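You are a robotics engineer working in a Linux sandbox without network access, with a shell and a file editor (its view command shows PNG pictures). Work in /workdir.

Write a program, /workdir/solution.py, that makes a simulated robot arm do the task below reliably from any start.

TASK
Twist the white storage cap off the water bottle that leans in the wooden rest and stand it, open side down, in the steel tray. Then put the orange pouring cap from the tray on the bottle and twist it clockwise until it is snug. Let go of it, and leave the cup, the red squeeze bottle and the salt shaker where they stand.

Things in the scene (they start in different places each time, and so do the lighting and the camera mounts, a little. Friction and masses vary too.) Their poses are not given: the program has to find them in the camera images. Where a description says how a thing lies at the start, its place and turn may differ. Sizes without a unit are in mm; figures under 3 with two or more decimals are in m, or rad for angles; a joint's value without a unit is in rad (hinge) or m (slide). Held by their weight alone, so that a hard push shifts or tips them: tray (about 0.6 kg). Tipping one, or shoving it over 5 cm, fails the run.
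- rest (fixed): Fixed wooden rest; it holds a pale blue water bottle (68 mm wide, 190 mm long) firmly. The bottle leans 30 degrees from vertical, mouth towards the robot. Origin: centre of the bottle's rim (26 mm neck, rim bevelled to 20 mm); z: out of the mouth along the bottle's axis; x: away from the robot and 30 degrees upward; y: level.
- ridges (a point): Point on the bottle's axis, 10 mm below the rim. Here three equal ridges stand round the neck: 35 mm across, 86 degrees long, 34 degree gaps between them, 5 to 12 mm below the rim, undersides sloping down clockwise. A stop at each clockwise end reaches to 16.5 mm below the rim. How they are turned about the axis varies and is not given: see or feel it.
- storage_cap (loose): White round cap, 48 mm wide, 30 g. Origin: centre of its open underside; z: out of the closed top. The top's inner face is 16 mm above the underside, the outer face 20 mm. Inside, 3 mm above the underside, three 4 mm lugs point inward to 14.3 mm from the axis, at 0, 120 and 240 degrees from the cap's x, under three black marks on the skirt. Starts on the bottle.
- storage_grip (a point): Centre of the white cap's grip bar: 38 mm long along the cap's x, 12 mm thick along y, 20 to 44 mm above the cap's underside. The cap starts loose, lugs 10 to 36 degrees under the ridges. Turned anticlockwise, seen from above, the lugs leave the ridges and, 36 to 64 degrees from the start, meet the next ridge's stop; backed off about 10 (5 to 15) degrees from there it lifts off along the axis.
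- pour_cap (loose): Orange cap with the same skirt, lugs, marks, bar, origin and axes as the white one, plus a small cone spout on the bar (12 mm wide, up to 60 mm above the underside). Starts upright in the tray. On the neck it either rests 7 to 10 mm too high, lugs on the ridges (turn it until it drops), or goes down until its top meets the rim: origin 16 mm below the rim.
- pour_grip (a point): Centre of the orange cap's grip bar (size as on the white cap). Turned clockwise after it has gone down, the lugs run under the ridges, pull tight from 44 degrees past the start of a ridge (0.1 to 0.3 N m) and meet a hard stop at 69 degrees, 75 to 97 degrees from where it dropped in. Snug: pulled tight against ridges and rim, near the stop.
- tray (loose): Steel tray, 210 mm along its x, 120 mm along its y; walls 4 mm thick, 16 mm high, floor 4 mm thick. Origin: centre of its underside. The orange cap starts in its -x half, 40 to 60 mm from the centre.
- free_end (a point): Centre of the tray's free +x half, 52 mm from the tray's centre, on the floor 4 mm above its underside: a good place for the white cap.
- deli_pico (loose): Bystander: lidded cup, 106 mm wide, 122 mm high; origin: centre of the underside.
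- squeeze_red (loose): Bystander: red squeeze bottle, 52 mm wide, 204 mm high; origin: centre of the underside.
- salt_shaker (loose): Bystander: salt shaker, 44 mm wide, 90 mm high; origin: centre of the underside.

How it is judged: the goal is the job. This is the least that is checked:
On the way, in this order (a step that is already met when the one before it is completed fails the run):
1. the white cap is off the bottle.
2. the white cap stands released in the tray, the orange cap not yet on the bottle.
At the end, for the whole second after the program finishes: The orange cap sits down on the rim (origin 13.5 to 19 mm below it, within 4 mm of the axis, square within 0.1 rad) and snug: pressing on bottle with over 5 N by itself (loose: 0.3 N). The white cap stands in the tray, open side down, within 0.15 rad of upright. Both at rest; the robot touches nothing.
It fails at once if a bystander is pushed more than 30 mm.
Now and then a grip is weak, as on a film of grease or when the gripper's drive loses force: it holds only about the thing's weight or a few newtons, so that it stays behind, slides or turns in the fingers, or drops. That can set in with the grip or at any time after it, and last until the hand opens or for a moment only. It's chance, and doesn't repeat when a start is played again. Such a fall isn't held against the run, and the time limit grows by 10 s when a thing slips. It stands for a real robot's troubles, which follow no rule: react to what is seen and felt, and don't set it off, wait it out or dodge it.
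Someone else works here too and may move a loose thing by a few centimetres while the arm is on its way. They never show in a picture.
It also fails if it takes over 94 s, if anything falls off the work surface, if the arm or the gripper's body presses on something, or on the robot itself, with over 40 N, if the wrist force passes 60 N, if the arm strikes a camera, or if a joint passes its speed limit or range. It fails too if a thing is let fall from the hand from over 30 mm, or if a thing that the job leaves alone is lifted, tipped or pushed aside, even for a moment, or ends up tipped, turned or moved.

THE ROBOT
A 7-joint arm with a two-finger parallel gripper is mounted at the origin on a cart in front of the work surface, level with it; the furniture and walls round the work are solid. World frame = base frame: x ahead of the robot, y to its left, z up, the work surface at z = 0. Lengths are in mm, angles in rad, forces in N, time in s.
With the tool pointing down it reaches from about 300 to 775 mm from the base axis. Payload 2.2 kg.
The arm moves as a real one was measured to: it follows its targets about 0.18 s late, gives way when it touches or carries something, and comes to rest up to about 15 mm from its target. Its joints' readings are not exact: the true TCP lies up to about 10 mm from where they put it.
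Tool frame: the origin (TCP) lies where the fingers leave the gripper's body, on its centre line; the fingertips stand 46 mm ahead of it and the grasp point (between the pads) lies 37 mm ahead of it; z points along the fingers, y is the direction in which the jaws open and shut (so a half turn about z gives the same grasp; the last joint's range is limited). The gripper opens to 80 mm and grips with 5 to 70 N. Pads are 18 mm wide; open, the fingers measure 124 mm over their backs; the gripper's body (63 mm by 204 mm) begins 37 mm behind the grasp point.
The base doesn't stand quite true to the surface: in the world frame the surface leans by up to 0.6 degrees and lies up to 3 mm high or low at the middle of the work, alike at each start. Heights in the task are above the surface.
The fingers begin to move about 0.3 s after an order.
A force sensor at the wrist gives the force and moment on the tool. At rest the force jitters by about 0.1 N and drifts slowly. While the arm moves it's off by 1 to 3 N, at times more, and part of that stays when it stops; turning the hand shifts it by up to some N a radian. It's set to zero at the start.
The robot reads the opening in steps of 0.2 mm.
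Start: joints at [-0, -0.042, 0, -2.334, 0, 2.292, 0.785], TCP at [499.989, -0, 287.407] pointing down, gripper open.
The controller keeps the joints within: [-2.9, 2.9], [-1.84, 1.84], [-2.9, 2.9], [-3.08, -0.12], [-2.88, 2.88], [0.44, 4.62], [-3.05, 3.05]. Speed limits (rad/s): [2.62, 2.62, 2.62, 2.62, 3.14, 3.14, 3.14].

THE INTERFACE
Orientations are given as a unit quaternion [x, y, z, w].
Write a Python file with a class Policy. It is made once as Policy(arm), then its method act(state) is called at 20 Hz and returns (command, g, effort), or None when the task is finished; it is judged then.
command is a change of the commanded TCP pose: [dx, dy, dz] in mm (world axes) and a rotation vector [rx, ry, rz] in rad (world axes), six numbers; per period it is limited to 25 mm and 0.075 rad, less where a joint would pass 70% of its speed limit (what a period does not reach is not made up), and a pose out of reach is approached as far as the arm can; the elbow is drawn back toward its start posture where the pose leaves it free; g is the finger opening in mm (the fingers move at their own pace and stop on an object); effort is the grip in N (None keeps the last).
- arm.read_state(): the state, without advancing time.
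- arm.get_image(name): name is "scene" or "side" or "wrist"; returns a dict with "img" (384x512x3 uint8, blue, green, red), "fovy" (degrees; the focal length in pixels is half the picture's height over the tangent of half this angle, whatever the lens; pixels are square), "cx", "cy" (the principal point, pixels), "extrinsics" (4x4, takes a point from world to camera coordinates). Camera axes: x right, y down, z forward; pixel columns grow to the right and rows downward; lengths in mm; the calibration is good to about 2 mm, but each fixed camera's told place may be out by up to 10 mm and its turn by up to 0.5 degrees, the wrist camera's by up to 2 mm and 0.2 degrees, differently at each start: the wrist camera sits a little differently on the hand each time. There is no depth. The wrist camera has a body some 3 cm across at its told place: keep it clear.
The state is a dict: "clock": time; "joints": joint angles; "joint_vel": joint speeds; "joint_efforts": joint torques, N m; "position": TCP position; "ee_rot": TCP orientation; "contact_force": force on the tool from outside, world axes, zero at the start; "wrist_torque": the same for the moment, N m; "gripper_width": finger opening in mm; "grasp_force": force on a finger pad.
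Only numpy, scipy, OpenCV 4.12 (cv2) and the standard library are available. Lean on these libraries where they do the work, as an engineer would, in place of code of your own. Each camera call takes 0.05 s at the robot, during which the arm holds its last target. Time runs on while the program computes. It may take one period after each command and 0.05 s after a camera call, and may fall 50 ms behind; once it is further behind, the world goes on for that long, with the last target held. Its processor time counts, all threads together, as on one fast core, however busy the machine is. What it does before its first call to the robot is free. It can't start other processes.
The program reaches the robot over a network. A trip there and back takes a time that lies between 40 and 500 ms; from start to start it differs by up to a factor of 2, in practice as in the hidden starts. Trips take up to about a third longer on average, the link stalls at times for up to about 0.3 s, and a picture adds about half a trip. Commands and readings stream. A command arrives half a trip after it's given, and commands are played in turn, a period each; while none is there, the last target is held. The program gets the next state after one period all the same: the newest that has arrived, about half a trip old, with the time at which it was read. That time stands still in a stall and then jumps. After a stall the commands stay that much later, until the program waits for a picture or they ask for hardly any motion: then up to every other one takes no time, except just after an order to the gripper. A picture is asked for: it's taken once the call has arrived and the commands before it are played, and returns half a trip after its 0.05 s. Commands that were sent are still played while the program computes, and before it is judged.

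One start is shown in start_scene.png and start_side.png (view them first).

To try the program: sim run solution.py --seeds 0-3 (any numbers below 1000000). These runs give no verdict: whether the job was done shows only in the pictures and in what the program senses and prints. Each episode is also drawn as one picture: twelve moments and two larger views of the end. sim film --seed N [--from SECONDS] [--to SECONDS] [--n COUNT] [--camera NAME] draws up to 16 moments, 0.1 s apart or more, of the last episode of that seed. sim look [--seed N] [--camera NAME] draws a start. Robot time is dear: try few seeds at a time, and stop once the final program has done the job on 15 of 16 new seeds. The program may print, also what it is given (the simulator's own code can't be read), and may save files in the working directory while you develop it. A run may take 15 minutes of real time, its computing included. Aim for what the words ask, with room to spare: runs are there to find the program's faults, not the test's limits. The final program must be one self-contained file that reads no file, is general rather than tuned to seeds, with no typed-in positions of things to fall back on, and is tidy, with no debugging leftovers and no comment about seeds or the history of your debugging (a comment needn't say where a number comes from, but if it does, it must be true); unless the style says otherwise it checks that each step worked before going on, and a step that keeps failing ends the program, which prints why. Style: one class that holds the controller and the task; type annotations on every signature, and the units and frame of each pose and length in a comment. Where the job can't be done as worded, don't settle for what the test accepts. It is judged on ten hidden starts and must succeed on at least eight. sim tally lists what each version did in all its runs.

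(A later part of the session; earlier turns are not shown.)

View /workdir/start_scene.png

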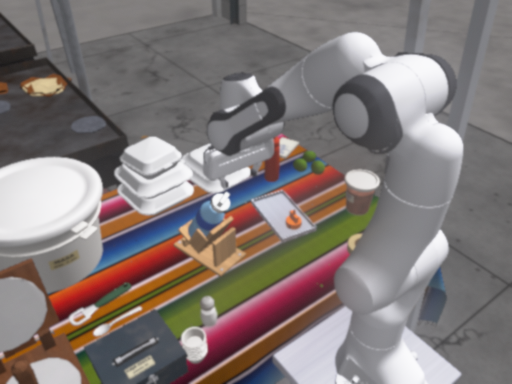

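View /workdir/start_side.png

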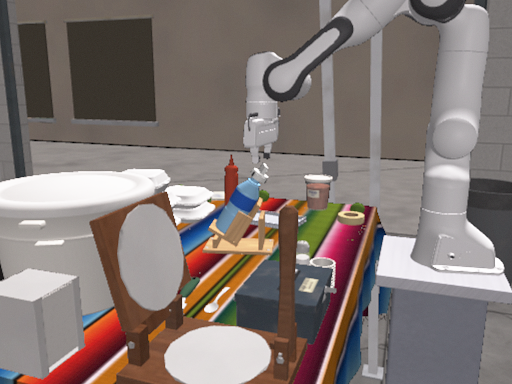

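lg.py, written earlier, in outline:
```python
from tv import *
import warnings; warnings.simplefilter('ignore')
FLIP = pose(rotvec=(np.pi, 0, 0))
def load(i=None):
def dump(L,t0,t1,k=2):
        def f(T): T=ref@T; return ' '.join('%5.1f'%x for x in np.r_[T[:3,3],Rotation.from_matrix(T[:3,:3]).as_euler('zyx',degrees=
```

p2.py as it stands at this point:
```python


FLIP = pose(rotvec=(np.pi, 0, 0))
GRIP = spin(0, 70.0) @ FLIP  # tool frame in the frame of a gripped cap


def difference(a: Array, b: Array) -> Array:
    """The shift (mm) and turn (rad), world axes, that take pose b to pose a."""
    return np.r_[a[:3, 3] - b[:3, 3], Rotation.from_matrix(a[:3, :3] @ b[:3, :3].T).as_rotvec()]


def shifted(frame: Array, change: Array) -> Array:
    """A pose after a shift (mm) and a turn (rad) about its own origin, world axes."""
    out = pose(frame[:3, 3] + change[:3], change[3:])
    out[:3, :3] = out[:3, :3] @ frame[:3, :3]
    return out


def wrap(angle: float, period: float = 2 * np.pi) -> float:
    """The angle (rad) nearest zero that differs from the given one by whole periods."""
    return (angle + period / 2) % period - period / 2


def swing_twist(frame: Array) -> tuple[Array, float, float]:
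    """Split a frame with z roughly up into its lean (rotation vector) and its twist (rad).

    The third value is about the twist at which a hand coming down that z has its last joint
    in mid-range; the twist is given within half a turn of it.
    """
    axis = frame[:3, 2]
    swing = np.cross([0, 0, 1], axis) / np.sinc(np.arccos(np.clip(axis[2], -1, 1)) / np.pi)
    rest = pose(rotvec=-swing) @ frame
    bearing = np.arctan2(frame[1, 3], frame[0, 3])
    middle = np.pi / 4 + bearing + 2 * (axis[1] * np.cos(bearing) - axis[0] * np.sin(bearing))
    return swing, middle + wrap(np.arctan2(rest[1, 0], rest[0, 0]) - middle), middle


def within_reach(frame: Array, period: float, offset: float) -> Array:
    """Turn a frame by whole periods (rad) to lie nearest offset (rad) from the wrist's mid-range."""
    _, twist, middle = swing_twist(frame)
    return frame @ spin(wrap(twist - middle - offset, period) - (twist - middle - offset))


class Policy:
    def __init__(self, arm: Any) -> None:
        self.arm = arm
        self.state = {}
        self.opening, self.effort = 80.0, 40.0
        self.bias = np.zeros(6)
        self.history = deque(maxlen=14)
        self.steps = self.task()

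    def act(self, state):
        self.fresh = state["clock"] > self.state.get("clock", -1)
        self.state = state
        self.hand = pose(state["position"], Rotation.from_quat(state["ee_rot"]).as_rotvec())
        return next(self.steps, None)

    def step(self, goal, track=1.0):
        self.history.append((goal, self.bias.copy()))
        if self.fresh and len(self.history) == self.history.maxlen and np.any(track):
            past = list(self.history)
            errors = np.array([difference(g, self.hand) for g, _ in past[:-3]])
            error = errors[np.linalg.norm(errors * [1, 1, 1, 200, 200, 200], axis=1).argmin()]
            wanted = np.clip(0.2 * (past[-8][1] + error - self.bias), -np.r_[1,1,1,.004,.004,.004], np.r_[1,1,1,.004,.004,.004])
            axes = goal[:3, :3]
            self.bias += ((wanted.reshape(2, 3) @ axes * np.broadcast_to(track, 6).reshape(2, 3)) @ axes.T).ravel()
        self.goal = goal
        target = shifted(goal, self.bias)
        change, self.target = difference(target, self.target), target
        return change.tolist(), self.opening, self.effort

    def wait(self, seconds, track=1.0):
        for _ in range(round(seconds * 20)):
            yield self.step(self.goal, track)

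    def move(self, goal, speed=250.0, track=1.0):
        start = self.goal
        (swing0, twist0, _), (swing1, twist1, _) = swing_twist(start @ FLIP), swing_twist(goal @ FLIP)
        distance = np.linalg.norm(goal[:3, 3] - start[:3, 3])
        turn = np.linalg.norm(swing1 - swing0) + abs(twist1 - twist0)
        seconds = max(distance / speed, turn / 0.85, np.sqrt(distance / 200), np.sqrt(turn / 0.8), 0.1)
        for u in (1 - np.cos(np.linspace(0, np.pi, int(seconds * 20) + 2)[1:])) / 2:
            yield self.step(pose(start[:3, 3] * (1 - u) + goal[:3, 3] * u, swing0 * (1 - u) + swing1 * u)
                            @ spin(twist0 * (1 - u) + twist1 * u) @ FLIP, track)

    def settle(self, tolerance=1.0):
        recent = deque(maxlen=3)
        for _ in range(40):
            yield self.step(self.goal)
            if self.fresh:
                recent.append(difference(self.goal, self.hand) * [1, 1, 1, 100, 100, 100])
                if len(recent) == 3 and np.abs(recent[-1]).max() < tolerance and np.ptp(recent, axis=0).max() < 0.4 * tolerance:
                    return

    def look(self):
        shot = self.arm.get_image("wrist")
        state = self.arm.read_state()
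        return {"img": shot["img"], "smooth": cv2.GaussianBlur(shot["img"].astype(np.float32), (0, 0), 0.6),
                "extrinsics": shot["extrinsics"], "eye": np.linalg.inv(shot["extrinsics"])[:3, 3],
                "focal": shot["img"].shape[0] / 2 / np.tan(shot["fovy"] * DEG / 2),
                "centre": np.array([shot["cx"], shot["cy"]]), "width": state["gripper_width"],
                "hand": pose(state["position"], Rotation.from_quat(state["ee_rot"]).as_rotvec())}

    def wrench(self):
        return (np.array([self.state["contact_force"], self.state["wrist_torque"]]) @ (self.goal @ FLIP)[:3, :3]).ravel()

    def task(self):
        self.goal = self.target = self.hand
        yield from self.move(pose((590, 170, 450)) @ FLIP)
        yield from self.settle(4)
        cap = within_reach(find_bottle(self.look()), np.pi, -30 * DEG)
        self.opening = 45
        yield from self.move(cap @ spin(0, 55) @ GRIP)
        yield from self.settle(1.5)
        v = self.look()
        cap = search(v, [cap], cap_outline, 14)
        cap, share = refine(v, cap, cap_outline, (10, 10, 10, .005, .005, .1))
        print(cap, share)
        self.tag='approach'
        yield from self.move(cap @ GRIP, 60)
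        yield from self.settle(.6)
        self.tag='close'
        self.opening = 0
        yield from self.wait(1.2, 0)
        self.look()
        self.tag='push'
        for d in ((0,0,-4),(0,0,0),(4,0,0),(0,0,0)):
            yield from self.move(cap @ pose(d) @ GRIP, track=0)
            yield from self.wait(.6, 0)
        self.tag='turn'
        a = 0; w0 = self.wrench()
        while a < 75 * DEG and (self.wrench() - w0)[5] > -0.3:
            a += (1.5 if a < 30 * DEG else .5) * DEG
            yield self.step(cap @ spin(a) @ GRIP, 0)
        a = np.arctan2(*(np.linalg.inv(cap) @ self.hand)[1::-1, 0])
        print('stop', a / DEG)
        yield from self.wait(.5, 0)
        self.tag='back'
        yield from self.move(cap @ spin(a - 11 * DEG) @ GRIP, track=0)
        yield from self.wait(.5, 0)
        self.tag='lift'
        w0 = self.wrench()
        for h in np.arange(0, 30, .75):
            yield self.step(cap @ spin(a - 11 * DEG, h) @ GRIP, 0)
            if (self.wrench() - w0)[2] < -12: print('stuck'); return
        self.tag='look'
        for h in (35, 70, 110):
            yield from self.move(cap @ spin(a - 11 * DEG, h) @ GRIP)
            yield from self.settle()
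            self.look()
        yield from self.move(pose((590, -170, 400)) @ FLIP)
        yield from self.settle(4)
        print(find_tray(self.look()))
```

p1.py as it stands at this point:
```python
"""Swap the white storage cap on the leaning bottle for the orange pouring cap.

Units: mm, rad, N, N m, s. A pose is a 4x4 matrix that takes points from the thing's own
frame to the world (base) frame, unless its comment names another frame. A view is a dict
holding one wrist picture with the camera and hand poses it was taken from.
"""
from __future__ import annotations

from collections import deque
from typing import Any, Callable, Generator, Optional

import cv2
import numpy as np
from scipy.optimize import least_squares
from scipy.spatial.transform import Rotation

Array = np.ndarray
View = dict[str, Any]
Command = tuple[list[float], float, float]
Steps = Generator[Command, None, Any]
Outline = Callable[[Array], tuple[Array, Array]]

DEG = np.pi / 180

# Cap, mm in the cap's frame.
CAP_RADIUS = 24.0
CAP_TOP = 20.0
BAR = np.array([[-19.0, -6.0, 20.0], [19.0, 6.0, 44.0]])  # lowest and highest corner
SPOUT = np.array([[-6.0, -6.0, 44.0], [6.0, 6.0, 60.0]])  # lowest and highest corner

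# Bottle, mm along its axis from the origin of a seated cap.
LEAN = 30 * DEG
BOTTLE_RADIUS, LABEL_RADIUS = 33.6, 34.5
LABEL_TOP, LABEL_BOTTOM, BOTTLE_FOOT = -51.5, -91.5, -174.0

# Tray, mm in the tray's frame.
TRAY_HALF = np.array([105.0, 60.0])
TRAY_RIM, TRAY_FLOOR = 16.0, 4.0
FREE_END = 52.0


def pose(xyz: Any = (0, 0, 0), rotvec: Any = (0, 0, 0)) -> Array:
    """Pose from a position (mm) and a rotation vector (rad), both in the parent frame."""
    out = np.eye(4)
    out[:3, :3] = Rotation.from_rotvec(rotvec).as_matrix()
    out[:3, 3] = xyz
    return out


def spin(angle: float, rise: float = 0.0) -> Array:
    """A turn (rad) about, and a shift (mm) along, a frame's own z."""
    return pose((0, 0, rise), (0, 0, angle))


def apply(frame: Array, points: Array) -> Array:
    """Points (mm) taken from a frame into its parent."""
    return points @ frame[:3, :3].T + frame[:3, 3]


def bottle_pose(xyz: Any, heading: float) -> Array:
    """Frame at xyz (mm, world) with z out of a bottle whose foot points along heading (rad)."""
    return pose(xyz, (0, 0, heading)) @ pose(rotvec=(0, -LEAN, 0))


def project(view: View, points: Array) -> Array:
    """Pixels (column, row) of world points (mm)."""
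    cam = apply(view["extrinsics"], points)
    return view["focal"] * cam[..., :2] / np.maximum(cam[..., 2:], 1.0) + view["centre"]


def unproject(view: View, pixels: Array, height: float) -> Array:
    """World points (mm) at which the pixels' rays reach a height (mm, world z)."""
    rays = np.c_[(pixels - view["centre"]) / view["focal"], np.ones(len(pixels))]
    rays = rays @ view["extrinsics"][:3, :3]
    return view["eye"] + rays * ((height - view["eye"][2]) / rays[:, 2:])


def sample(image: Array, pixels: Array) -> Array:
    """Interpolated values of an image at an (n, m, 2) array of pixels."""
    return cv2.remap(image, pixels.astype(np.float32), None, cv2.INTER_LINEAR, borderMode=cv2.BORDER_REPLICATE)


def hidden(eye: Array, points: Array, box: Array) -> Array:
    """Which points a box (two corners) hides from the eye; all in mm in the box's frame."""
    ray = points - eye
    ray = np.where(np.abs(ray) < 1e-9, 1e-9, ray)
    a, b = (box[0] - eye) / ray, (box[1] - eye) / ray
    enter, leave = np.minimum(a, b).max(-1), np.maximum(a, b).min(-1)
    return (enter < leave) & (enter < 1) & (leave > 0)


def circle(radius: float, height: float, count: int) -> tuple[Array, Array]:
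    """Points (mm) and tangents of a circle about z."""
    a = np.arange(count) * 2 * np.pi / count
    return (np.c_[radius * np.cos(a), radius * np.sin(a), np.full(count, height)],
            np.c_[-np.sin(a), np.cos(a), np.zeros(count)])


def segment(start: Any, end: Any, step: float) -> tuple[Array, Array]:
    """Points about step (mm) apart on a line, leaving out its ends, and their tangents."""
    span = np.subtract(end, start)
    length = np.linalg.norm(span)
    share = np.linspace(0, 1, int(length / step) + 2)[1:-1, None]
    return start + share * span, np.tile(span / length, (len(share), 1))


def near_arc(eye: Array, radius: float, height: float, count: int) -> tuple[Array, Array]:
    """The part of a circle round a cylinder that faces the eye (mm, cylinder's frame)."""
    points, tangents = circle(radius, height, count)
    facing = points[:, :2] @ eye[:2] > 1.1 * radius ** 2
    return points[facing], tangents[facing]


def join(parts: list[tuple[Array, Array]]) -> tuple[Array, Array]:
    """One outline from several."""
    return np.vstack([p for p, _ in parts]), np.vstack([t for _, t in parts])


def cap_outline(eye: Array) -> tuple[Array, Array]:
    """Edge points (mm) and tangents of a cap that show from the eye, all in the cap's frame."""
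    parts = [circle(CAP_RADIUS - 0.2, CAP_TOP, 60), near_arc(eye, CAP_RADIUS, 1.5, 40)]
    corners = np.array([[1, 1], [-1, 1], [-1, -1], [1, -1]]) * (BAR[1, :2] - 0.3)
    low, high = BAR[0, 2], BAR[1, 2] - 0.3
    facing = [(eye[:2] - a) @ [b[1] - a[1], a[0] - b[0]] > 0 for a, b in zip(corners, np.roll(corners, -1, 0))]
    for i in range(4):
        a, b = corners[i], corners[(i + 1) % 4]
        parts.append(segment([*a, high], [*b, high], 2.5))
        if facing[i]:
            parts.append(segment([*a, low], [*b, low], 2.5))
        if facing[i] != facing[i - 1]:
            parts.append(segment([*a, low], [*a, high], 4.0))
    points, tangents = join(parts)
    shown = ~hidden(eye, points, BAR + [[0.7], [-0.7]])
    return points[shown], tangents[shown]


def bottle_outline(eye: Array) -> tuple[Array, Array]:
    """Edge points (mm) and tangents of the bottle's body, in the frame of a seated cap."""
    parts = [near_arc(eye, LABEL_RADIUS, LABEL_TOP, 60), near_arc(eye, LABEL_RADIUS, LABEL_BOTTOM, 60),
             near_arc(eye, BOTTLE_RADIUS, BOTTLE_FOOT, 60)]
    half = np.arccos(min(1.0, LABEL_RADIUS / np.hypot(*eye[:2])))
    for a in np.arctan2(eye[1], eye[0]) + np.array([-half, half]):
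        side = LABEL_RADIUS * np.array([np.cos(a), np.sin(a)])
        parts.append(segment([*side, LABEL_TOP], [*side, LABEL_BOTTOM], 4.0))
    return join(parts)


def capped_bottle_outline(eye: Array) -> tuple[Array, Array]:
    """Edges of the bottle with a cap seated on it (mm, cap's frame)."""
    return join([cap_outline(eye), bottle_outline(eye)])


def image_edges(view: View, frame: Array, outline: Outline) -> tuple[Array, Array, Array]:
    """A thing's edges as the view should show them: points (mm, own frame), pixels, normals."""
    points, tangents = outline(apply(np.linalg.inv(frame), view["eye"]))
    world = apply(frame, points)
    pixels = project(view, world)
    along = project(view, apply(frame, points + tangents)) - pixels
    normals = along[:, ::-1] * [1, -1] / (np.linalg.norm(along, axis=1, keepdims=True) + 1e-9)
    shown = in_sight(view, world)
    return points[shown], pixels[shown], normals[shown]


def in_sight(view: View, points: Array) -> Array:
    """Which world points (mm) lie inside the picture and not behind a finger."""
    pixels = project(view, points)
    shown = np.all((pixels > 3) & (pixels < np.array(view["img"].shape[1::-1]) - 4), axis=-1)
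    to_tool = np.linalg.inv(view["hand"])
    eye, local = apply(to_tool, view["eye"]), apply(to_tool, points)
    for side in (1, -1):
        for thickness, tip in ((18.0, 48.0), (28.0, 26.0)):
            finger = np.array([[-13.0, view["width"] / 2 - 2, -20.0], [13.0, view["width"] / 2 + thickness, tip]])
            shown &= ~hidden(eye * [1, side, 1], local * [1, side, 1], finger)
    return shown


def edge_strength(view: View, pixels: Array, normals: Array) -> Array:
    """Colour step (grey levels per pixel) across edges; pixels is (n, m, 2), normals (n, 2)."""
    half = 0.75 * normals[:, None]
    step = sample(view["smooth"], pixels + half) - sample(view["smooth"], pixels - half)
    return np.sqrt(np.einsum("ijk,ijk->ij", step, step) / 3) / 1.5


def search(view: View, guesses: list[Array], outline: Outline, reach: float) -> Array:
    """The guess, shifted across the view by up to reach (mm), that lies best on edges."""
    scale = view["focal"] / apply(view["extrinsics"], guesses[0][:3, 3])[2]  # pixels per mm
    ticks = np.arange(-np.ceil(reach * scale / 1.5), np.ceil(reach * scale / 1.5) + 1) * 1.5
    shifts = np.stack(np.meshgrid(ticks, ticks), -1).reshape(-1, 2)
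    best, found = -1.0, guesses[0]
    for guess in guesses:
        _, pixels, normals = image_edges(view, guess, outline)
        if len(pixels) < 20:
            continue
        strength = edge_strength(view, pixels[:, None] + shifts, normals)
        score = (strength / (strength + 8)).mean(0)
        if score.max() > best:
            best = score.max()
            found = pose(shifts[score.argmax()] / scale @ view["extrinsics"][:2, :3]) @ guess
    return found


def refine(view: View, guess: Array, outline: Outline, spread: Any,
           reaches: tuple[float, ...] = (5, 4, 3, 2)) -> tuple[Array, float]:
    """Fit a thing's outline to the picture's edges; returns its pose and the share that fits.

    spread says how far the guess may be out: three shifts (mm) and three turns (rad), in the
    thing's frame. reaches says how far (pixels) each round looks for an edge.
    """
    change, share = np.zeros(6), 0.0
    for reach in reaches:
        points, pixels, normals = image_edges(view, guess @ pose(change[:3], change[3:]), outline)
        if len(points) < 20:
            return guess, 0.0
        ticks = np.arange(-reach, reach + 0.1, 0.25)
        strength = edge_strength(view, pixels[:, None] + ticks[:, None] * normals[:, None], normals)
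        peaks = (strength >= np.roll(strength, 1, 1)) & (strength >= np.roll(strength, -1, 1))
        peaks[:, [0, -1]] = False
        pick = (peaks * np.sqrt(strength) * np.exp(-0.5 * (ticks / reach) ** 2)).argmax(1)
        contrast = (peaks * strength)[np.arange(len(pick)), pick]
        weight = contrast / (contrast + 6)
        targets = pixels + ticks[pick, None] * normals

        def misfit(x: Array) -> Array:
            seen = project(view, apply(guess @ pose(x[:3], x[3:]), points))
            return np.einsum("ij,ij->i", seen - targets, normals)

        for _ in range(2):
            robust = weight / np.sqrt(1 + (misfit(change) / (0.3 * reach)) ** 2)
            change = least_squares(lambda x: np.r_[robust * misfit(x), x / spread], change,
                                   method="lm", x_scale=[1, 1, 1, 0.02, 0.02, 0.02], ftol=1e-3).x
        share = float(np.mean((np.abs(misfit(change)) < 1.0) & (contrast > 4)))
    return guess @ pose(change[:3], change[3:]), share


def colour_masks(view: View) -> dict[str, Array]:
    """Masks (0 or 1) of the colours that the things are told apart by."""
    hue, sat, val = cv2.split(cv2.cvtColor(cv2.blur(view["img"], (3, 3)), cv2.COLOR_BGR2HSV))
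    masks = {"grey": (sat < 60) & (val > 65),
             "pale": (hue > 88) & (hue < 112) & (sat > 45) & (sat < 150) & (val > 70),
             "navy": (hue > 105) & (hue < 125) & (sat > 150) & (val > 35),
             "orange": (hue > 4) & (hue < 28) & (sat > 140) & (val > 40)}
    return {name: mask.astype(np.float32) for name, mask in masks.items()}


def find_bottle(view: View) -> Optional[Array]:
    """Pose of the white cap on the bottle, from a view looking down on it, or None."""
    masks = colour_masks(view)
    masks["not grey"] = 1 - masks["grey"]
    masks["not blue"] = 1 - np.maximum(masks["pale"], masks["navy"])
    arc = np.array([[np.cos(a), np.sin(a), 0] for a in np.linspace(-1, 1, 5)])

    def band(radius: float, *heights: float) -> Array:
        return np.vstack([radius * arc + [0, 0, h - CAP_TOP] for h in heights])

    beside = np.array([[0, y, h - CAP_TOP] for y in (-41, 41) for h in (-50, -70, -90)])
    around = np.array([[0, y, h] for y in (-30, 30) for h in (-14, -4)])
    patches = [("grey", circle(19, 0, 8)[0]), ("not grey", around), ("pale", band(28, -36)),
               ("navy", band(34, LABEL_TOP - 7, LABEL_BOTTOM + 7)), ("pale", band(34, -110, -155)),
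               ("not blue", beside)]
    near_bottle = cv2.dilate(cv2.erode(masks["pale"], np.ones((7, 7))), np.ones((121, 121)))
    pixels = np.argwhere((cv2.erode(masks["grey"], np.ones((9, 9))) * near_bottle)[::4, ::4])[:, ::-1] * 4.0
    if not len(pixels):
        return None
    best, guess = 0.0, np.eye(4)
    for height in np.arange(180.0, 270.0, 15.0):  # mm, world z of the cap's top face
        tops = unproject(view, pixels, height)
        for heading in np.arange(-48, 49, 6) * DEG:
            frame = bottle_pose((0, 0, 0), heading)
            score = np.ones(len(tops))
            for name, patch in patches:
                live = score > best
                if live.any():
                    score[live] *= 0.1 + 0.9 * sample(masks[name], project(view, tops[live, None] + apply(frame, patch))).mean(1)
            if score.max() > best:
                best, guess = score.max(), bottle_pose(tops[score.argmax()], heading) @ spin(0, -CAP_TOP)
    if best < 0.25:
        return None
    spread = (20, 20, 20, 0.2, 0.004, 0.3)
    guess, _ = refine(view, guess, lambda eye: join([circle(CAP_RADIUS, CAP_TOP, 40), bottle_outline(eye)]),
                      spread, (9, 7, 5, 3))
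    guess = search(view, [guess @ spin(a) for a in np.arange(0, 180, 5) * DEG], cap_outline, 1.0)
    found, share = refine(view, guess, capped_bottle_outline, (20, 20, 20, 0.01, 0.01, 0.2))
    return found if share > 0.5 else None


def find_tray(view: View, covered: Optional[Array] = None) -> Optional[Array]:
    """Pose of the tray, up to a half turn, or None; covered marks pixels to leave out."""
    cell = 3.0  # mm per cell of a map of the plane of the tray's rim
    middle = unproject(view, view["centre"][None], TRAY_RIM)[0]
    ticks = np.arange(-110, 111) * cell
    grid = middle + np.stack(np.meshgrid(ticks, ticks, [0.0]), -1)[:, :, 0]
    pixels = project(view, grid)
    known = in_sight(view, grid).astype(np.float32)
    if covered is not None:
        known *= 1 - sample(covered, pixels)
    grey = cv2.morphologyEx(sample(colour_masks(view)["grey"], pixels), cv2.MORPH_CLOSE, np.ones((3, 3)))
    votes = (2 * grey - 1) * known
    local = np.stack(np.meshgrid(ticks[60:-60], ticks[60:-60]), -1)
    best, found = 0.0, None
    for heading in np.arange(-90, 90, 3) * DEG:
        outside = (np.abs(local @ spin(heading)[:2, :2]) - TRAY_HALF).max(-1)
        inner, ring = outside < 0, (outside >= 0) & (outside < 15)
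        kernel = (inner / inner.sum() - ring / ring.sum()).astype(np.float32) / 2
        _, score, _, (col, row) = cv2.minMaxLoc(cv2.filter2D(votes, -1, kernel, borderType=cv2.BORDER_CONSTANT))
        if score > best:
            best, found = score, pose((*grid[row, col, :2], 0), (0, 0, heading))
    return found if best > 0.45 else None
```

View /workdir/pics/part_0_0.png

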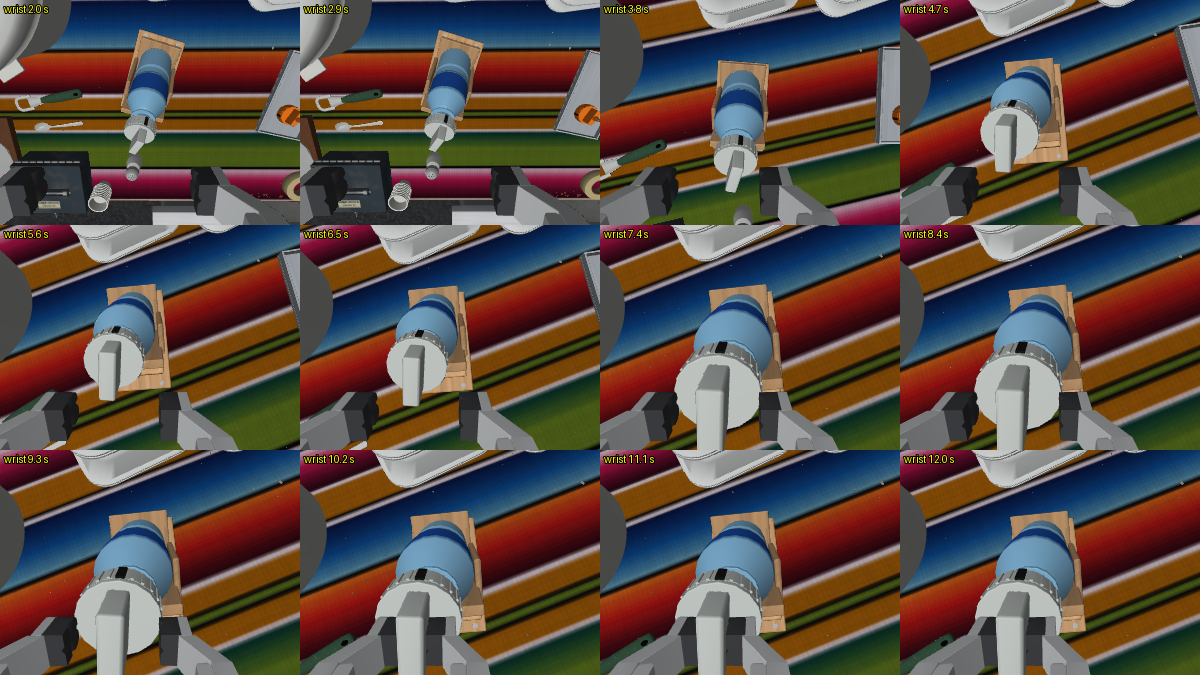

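```bash
cd /workdir; python3 - <<'E'
s=open('p2.py').read()
s=s.replace("cap = search(v, [cap], cap_outline, 14)","print(cap); cap = search(v, [cap @ spin(0, h) for h in range(-20, 21, 5)], cap_outline, 18)")
s=s.replace("        print(cap, share)\n","        print(cap, share)\n        if share < .7: return\n")
open('p2.py','w').write(s)
E
cat p1.py p2.py devtail.py > dev.py; sim run dev.py --seeds 0; python3 lg.py -1
```

View /workdir/pics/a.png

```text
seed 0: ran (7.73 s, 0.24 s of it while the program computed)
  peaks (forces smoothed over 0.04 s; joint_speed as a share of its limit): {'wrist_N': 1.52, 'joint_speed': 0.5}
  printed:
    log 215118_39
    [[ 8.10193354e-01  3.40253192e-01 -4.77299166e-01  5.48489390e+02]
     [-3.17209867e-01  9.39248050e-01  1.31114458e-01  1.62743096e+02]
     [ 4.92914424e-01  4.51759417e-02  8.68904198e-01  1.94162121e+02]
     [ 0.00000000e+00  0.00000000e+00  0.00000000e+00  1.00000000e+00]]
    [[ 8.31280087e-01  2.85512691e-01 -4.76923390e-01  5.42531101e+02]
     [-2.54259177e-01  9.58289824e-01  1.30510093e-01  1.75463658e+02]
     [ 4.94293119e-01  1.27717066e-02  8.69201470e-01  2.01539311e+02]
     [ 0.00000000e+00  0.00000000e+00  0.00000000e+00  1.00000000e+00]] 0.25757575757575757
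seed 0 drawn, picture: /workdir/pics/film_5_0.png
1 run
0.0:move 1.1:settle 2.7:move 4.0:settle 6.0:
```

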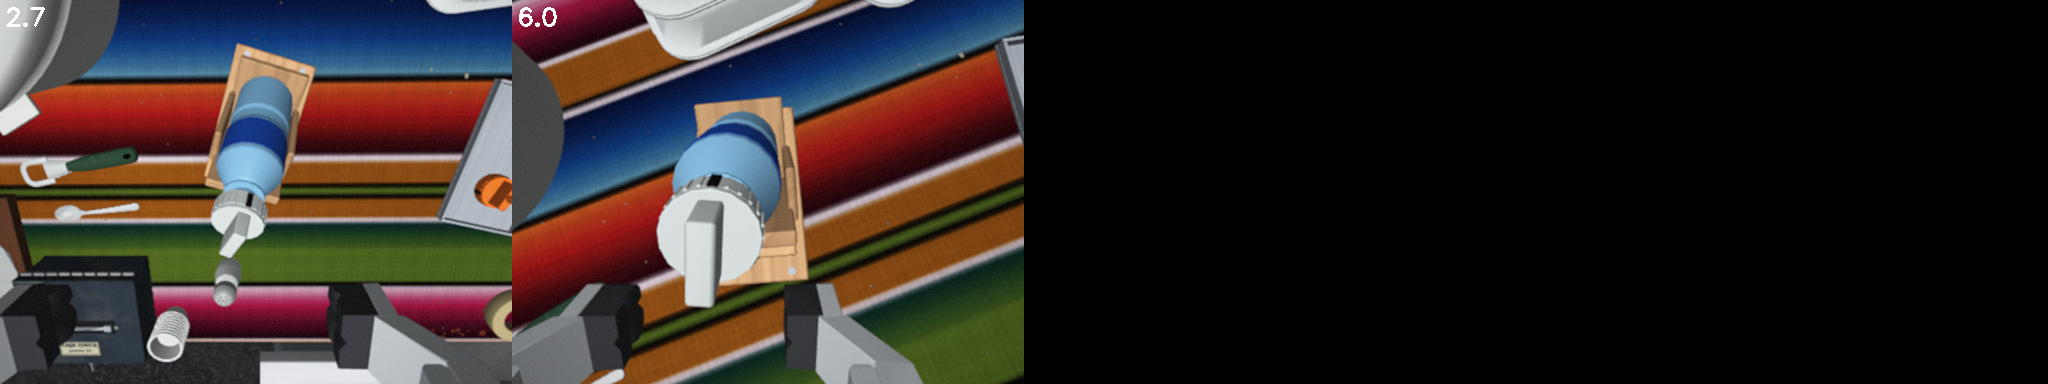

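```bash
cd /workdir; cat > t.py <<'E'
from lg import *
V,L=load()
T=find_bottle(V[0]); print(show(T)); O=[draw(V[0],T,capped_bottle_outline,90,4)]
for k in range(3):
    T,s=refine(V[0],T,capped_bottle_outline,(20,20,20,.05,.01,.2)); print(show(T),s)
v=V[1]
for k in range(2):
    T=search(v,[T@spin(0,h) for h in range(-20,21,5)],cap_outline,18); print(show(T));O.append(draw(v,T,cap_outline,90,4))
F,s=refine(v,T,cap_outline,(10,10,10,.005,.005,.1)); print(show(F),s)
tile(O,3)
dump(L,0,7,3)
E
python3 t.py
```

View /workdir/pics/a.png

```text
[548.49 162.74 194.16] zyz [164.64  29.67 174.76]
[546.87 164.42 198.79] zyz [163.84  30.24 171.5 ] 0.6228813559322034
[546.45 165.7  203.6 ] zyz [162.96  30.51 171.44] 0.9744680851063829
[546.42 165.74 203.5 ] zyz [162.97  30.57 171.2 ] 0.9659574468085106
[541.71 174.74 202.29] zyz [162.97  30.57 171.2 ]
[543.18 171.47 202.68] zyz [162.97  30.57 171.2 ]
[542.49 172.44 203.59] zyz [163.45  30.61 171.3 ] 0.9022556390977443
 0.00 g[  0.0  -0.0] h[ -0.4  -0.8  -0.8  -0.0   0.0  -0.0] b[ 0.0  0.0  0.0  0.0] F[  0.0   0.0   0.0] M[-0.00 -0.00 -0.00] w80.6  0 move
 0.11 g[ 11.2   0.0] h[ -0.4  -0.9  -0.8  -0.0   0.0  -0.0] b[ 0.0  0.0  0.0  0.0] F[ -0.1   0.1   0.1] M[ 0.00  0.00 -0.00] w80.6  0 move
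 0.26 g[ 33.9   0.0] h[ -0.4  -0.4  -0.7  -0.0  -0.0   0.0] b[ 0.0  0.0  0.0  0.0] F[ -0.1  -0.2  -0.0] M[-0.05  0.01 -0.00] w80.6  0 move
 0.42 g[ 64.5   0.0] h[  3.0   7.6   4.6  -0.0  -0.3   0.6] b[ 0.0  0.0  0.0  0.0] F[ -1.5  -1.0  -1.0] M[-0.10  0.07 -0.00] w80.2  0 move
 0.56 g[ 97.8   0.0] h[ 10.9  25.2  20.4  -0.0  -0.4   0.9] b[ 0.0  0.0  0.0  0.0] F[ -1.1   0.5  -2.0] M[-0.08  0.05  0.00] w79.9  0 move
 0.71 g[128.4   0.0] h[ 22.7  53.1  49.4  -0.1  -0.6   1.0] b[ 1.8 -0.2  0.9 -0.5] F[ -2.1  -1.1   0.1] M[-0.05  0.06  0.00] w79.9  0 move
 0.87 g[151.2   0.0] h[ 38.1  90.1  87.7   0.1  -0.9   1.0] b[ 4.0 -0.8 -0.0 -0.7] F[ -0.6  -0.7  -0.7] M[ 0.01  0.04  0.00] w79.9  0 move
 1.00 g[162.3   0.0] h[ 52.2 120.3 118.0   0.3  -0.9   0.8] b[ 7.0  0.7  0.3 -0.8] F[  0.2   0.7  -0.4] M[ 0.02  0.06  0.00] w79.9  0 move
 1.17 g[163.1   0.0] h[ 69.6 149.7 145.8   0.6  -0.6   0.5] b[ 9.7  0.7  0.1 -0.9] F[  0.6   0.5   0.1] M[ 0.05  0.01 -0.00] w79.9  0 settle
 1.32 g[163.1   0.0] h[ 82.9 164.9 157.8   0.8  -0.1   0.3] b[ 9.6 -1.4 -1.2 -1.0] F[ -0.9   0.7   0.3] M[ 0.06 -0.03  0.00] w79.9  0 settle
 1.46 g[163.1   0.0] h[ 91.4 169.1 158.8   0.7   0.2   0.2] b[ 8.2 -1.1  0.5 -1.0] F[  0.2   0.3  -0.2] M[ 0.01 -0.05 -0.00] w79.9  0 settle
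 1.61 g[163.1   0.0] h[ 95.5 168.4 155.9   0.5   0.4   0.1] b[ 6.0 -1.0  2.4 -1.1] F[  0.2   0.7   0.1] M[-0.02 -0.04 -0.00] w79.9  0 settle
 1.76 g[163.1   0.0] h[ 96.1 167.5 155.8   0.4   0.4   0.0] b[ 4.7 -0.4  4.3 -1.1] F[ -0.1  -0.0  -0.4] M[-0.03 -0.01  0.01] w79.9  0 settle
 1.92 g[163.1   0.0] h[ 96.1 168.4 157.4   0.3   0.3   0.0] b[ 3.3 -0.2  5.4 -1.1] F[  0.3  -0.0   0.1] M[-0.01 -0.02 -0.00] w79.9  0 settle
 2.07 g[163.1   0.0] h[ 95.9 169.7 158.3   0.2   0.2   0.0] b[ 1.6 -0.6  6.5 -1.1] F[  0.2  -0.1  -0.3] M[-0.01 -0.02  0.01] w79.9  0 settle
 2.22 g[163.1   0.0] h[ 95.6 170.5 158.9   0.1   0.2   0.0] b[ 0.2 -1.0  7.6 -1.1] F[ -0.3   0.0  -0.2] M[ 0.00 -0.01  0.00] w79.9  0 settle
 2.35 g[163.1   0.0] h[ 95.1 170.5 160.1   0.1   0.1   0.0] b[-1.0 -1.3  8.2 -1.1] F[ -0.0   0.1  -0.2] M[-0.00 -0.01 -0.00] w79.9  0 settle
 2.52 g[163.1   0.0] h[ 94.4 170.1 162.1   0.0   0.0   0.0] b[-2.1 -1.5  8.2 -1.1] F[ -0.2  -0.1  -0.4] M[-0.01 -0.00  0.00] w79.9  0 settle
 2.66 g[163.1   0.0] h[ 93.9 169.9 163.7   0.0  -0.1  -0.0] b[-3.0 -1.6  7.8 -1.1] F[  0.1   0.1  -0.1] M[ 0.00  0.00 -0.01] w79.9  0 settle
 3.08 g[155.8  -1.0] h[ 93.4 170.0 164.8  -0.1  -0.2  -0.0] b[-3.8 -1.8  7.2 -1.1] F[  0.1   0.0  -0.3] M[ 0.01 -0.00  0.00] w79.9  0 move
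 3.23 g[135.3  -3.8] h[ 93.3 170.0 164.7  -0.1  -0.1  -0.1] b[-4.7 -2.1  6.9 -1.1] F[  0.5  -0.2  -0.1] M[ 0.01 -0.05  0.00] w79.9  0 move
 3.38 g[105.8  -7.9] h[ 90.8 169.8 160.0  -0.6  -0.7  -1.2] b[-5.3 -2.1  7.1 -0.8] F[  0.0  -0.9   0.4] M[ 0.01 -0.01  0.01] w79.9  0 move
 3.52 g[ 72.9 -12.5] h[ 84.6 172.2 143.1  -1.9  -4.3  -3.9] b[-7.7 -2.6  7.1 -0.5] F[  1.7  -0.2  -0.2] M[ 0.05  0.02  0.00] w68.5  0 move
 3.67 g[ 43.4 -16.9] h[ 69.8 175.9 114.9  -3.8  -9.7  -7.9] b[-10.7 -4.0  7.8 -0.1] F[ -0.3  -0.8   0.4] M[ 0.12  0.16  0.01] w53.6  0 move
 3.83 g[ 22.9 -20.2] h[ 46.3 177.6  81.2  -5.9 -15.8 -12.5] b[-13.3 -4.9  9.1  0.1] F[  2.5  -0.3   0.4] M[ 0.18  0.35  0.00] w45.3  0 move
 3.98 g[ 15.6 -21.4] h[ 18.3 178.2  49.3  -7.6 -21.2 -16.8] b[-13.3 -5.0 10.2  0.1] F[ -0.4  -0.4  -0.7] M[ 0.20  0.56 -0.01] w45.1  0 move
 4.12 g[ 15.6 -21.4] h[ -6.2 178.6  26.7  -8.3 -25.0 -19.8] b[-11.0 -5.2 10.4 -0.2] F[ -0.3  -1.5  -1.3] M[ 0.24  0.71 -0.02] w45.1  0 settle
 4.27 g[ 15.6 -21.4] h[-18.3 177.1  17.9  -8.3 -26.5 -21.3] b[-8.1 -4.8 10.2 -0.4] F[  0.0  -0.8  -0.3] M[ 0.22  0.75 -0.02] w45.1  0 settle
 4.42 g[ 15.6 -21.4] h[-19.2 175.0  19.3  -8.3 -27.2 -22.0] b[-6.1 -3.6  9.2 -0.4] F[  0.1  -0.2   0.1] M[ 0.20  0.66 -0.01] w45.1  0 settle
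 4.57 g[ 15.6 -21.4] h[-18.2 173.9  20.2  -8.5 -27.8 -22.4] b[-4.5 -2.3  8.0 -0.4] F[  0.9  -0.2   0.0] M[ 0.20  0.65 -0.01] w45.1  0 settle
 4.73 g[ 15.6 -21.4] h[-17.9 174.1  20.6  -8.6 -28.2 -22.6] b[-2.8 -1.4  6.6 -0.4] F[  0.7  -0.4   0.4] M[ 0.21  0.68 -0.01] w45.1  0 settle
 4.88 g[ 15.6 -21.4] h[-18.0 174.9  20.7  -8.6 -28.4 -22.7] b[-1.0 -0.6  5.4 -0.4] F[  0.6  -0.3   0.2] M[ 0.22  0.69 -0.00] w45.1  0 settle
 5.03 g[ 15.6 -21.4] h[-18.0 175.3  20.8  -8.7 -28.6 -22.8] b[ 0.8  0.1  4.1 -0.4] F[  0.6  -0.3   0.0] M[ 0.21  0.69 -0.00] w45.1  0 settle
 5.18 g[ 15.6 -21.4] h[-17.9 175.5  20.4  -8.7 -28.7 -22.8] b[ 2.5  0.8  2.9 -0.4] F[  0.6  -0.5   0.1] M[ 0.21  0.70 -0.01] w45.1  0 settle
 5.33 g[ 15.6 -21.4] h[-17.8 175.8  19.0  -8.7 -28.7 -22.8] b[ 4.2  1.5  2.2 -0.4] F[  0.6  -0.3  -0.1] M[ 0.21  0.70 -0.02] w45.1  0 settle
 5.48 g[ 15.6 -21.4] h[-17.1 176.4  17.2  -8.6 -28.6 -22.8] b[ 5.7  1.9  2.1 -0.4] F[  0.4  -0.5   0.4] M[ 0.21  0.70 -0.01] w45.1  0 settle
 5.62 g[ 15.6 -21.4] h[-15.7 177.0  16.4  -8.6 -28.6 -22.8] b[ 6.7  2.1  2.0 -0.4] F[  0.3  -0.1   0.4] M[ 0.21  0.70 -0.01] w45.1  0 settle
 5.78 g[ 15.6 -21.4] h[-13.9 177.8  16.1  -8.6 -28.6 -22.8] b[ 7.2  2.2  1.8 -0.4] F[  0.7  -0.6   0.5] M[ 0.21  0.69 -0.01] w45.1  0 settle
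 5.93 g[ 15.6 -21.4] h[-12.7 178.2  16.0  -8.6 -28.6 -22.8] b[ 7.5  2.1  1.7 -0.4] F[  0.9  -0.0   0.4] M[ 0.20  0.69 -0.01] w45.1  0 settle
```

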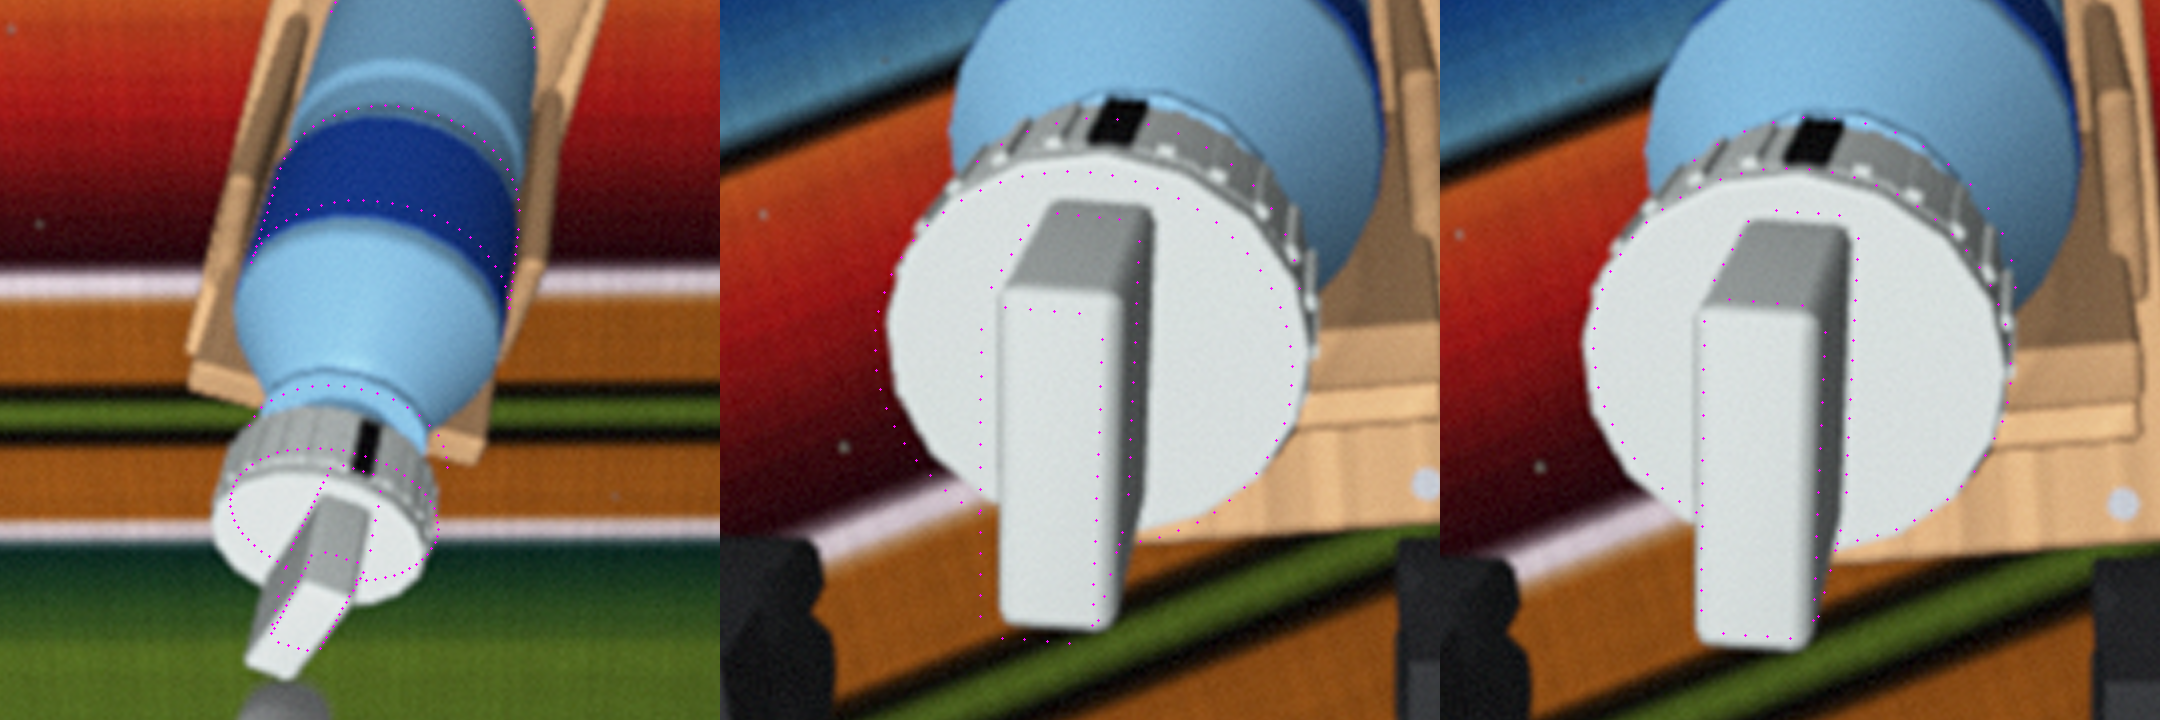

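```bash
cd /workdir; python3 - <<'E'
s=open('p1.py').read()
a=s.index("def search("); b=s.index("def colour_masks")
s=s[:a]+'''def search(view: View, guesses: list[Array], outline: Outline, reach: float) -> Array:
    """The guess, shifted across the view by up to reach (mm), that lies best on edges."""
    best, found = -1.0, guesses[0]
    for guess in guesses:
        points, pixels, normals = image_edges(view, guess, outline)
        if len(points) < 20:
            continue
        scales = view["focal"] / apply(view["extrinsics"] @ guess, points)[:, 2]  # pixels per mm
        step = 2.0 / scales.mean()
        ticks = np.arange(-np.ceil(reach / step), np.ceil(reach / step) + 1) * step
        shifts = np.stack(np.meshgrid(ticks, ticks), -1).reshape(-1, 2)
        strength = edge_strength(view, pixels[:, None] + scales[:, None, None] * shifts, normals)
        score = (strength / (strength + 8)).mean(0)
        if score.max() > best:
            best, found = score.max(), pose(shifts[score.argmax()] @ view["extrinsics"][:2, :3]) @ guess
    return found


def refine(view: View, guess: Array, outline: Outline, spread: Any,
           reaches: tuple[float, ...] = (6, 5, 4, 3, 2, 2)) -> tuple[Array, float]:
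    """Fit a thing's outline to the picture's edges; returns its pose and the share that fits.

    spread says how far the guess may be out: three shifts (mm) and three turns (rad), in the
    thing's frame. reaches says how far (pixels) each round looks for an edge.
    """
    change, share = np.zeros(6), 0.0
    for reach in reaches:
        frame = guess @ pose(change[:3], change[3:])
        points, pixels, normals = image_edges(view, frame, outline)
        if len(points) < 20:
            return guess, 0.0
        ticks = np.arange(-reach, reach + 0.1, 0.25)
        strength = edge_strength(view, pixels[:, None] + ticks[:, None] * normals[:, None], normals)
        peaks = (strength >= np.roll(strength, 1, 1)) & (strength >= np.roll(strength, -1, 1))
        peaks[:, [0, -1]] = False
        pick = (peaks * np.sqrt(strength) * np.exp(-0.5 * (ticks / reach) ** 2)).argmax(1)
        contrast = (peaks * strength)[np.arange(len(pick)), pick]
        nudged = [change + 1e-4 * axis for axis in np.eye(6)]
        slopes = np.array([((project(view, apply(guess @ pose(x[:3], x[3:]), points)) - pixels) * normals).sum(1)
                           for x in nudged]).T / 1e-4
        misfit = ticks[pick]
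        for scale in (1.0, 0.5, 0.3):
            weight = contrast / (contrast + 6) / np.sqrt(1 + (misfit / (scale * reach)) ** 2)
            step = np.linalg.lstsq(np.vstack([weight[:, None] * slopes, np.diag(1 / np.array(spread))]),
                                   np.r_[weight * ticks[pick], -change / spread], rcond=None)[0]
            misfit = ticks[pick] - slopes @ step
        change += step
        share = float(np.mean((np.abs(misfit) < 1.0) & (contrast > 4)))
    return guess @ pose(change[:3], change[3:]), share


'''+s[b:]
a=s.index("    best, guess = 0.0, np.eye(4)"); b=s.index("def find_tray")
s=s[:a]+'''    fits = []
    for height in np.arange(180.0, 270.0, 15.0):  # mm, world z of the cap's top face
        tops = unproject(view, pixels, height)
        best, guess = 0.2, None
        for heading in np.arange(-48, 49, 6) * DEG:
            score = np.ones(len(tops))
            for name, patch in patches:
                live = score > best
                if live.any():
                    points = tops[live, None] + apply(bottle_pose((0, 0, 0), heading), patch)
                    score[live] *= 0.1 + 0.9 * sample(masks[name], project(view, points)).mean(1)
            if score.max() > best:
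                best, guess = score.max(), bottle_pose(tops[score.argmax()], heading) @ spin(0, -CAP_TOP)
        if guess is not None:
            guess = search(view, [guess], round_outline, 8.0)
            fits.append(refine(view, guess, round_outline, (20, 20, 20, 0.2, 0.004, 0.3), (8, 8, 6, 5, 4, 3, 2)))
    if not fits:
        return None
    guess = max(fits, key=lambda fit: fit[1])[0]
    guess = search(view, [guess @ spin(a) for a in np.arange(0, 180, 5) * DEG], cap_outline, 0.0)
    found, share = refine(view, guess, capped_bottle_outline, (20, 20, 20, 0.01, 0.01, 0.2))
    print([round(f[1],2) for f in fits], share)
    return found if share > 0.6 else None


'''+s[b:]
s=s.replace("def capped_bottle_outline",'''def round_outline(eye: Array) -> tuple[Array, Array]:
    """Those edges of the capped bottle that don't depend on the cap's turn (mm, cap's frame)."""
    return join([circle(CAP_RADIUS - 0.2, CAP_TOP, 40), bottle_outline(eye)])


def capped_bottle_outline''').replace("from scipy.optimize import least_squares\n","")
open('p1.py','w').write(s)
s=open('p2.py').read()
a=s.index("    def step("); b=s.index("    def look(")
s=s[:a]+'''    def step(self, goal):
        self.goal = goal
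        target = shifted(goal, self.bias)
        change, self.target = difference(target, self.target), target
        return change.tolist(), self.opening, self.effort

    def wait(self, seconds):
        for _ in range(round(seconds * 20)):
            yield self.step(self.goal)

    def move(self, goal, speed=250.0):
        start, bias = self.goal, self.bias
        (swing0, twist0, _), (swing1, twist1, _) = swing_twist(start @ FLIP), swing_twist(goal @ FLIP)
        distance = np.linalg.norm(goal[:3, 3] - start[:3, 3])
        turn = np.linalg.norm(swing1 - swing0) + abs(twist1 - twist0)
        seconds = max(distance / speed, turn / 0.85, np.sqrt(distance / 200), np.sqrt(turn / 0.8), 0.1)
        for u in (1 - np.cos(np.linspace(0, np.pi, int(seconds * 20) + 2)[1:])) / 2:
            if distance > 25: self.bias = bias * (1 - u)
            yield self.step(pose(start[:3, 3] * (1 - u) + goal[:3, 3] * u, swing0 * (1 - u) + swing1 * u)
                            @ spin(twist0 * (1 - u) + twist1 * u) @ FLIP)

    def rest(self):
        yield from self.wait(0.35)
        recent = deque(maxlen=4)
        for _ in range(30):
            yield self.step(self.goal)
            if self.fresh:
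                recent.append(difference(self.goal, self.hand) * [1, 1, 1, 100, 100, 100])
                if len(recent) == 4 and np.ptp(recent, axis=0).max() < 0.4:
                    return

    def settle(self, tolerance=1.0):
        for _ in range(4):
            yield from self.rest()
            error = difference(self.goal, self.hand)
            if np.abs(error * [1, 1, 1, 100, 100, 100]).max() < tolerance:
                return
            self.bias = self.bias + error

'''+s[b:]
s=s.replace(", track=0","").replace("GRIP, 0)","GRIP)").replace("(1.2, 0)","(1.2)").replace("(.6, 0)","(.6)").replace("(.5, 0)","(.5)").replace("self.settle(4)","self.rest()").replace("self.settle(1.5)","self.settle(4)").replace("settle(.6)","settle(.8)")
open('p2.py','w').write(s)
E
python3 t.py | head -8; python3 tv.py
```

```text
[0.93, 0.92, 0.93, 0.95, 0.94, 0.67] 0.9617021276595744
[546.48 165.7  203.66] zyz [163.    30.52 171.37]
[546.48 165.74 203.65] zyz [162.99  30.53 171.31] 0.9617021276595744
[546.44 165.74 203.6 ] zyz [163.    30.54 171.31] 0.9659574468085106
[546.49 165.74 203.64] zyz [162.99  30.52 171.14] 0.9702127659574468
[542.67 172.73 202.67] zyz [162.99  30.52 171.14]
[542.67 172.73 202.67] zyz [162.99  30.52 171.14]
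[542.51 172.47 203.49] zyz [163.5   30.56 171.29] 0.8872180451127819
[0.4, 0.97, 0.96, 0.96, 0.97, 0.51] 0.983402489626556
0.1609964370727539 [545.03 165.71 203.1 ] zyz [163.38  30.48 170.89]
[0.92, 0.96, 0.94, 0.94, 0.92, 0.46] 0.9495798319327731
0.15754365921020508 [540.54 194.07 201.5 ] zyz [-161.38   30.83  -32.81]
[0.38, 0.96, 0.96, 0.96, 0.95, 0.72] 0.9704641350210971
0.18423128128051758 [545.43 165.91 203.43] zyz [163.4   30.52 170.93]
0.23525595664978027 [ 530.95 -213.34    0.  ] zyz [-12.   0.   0.]
0.21139240264892578 [530.97 -93.29   0.  ] zyz [-3.  0.  0.]
0.21834135055541992 [ 526.68 -208.52    0.  ] zyz [-12.   0.   0.]
<sys>:0: UserWarning: Gimbal lock detected. Setting third angle to zero since it is not possible to uniquely determine all angles.
```

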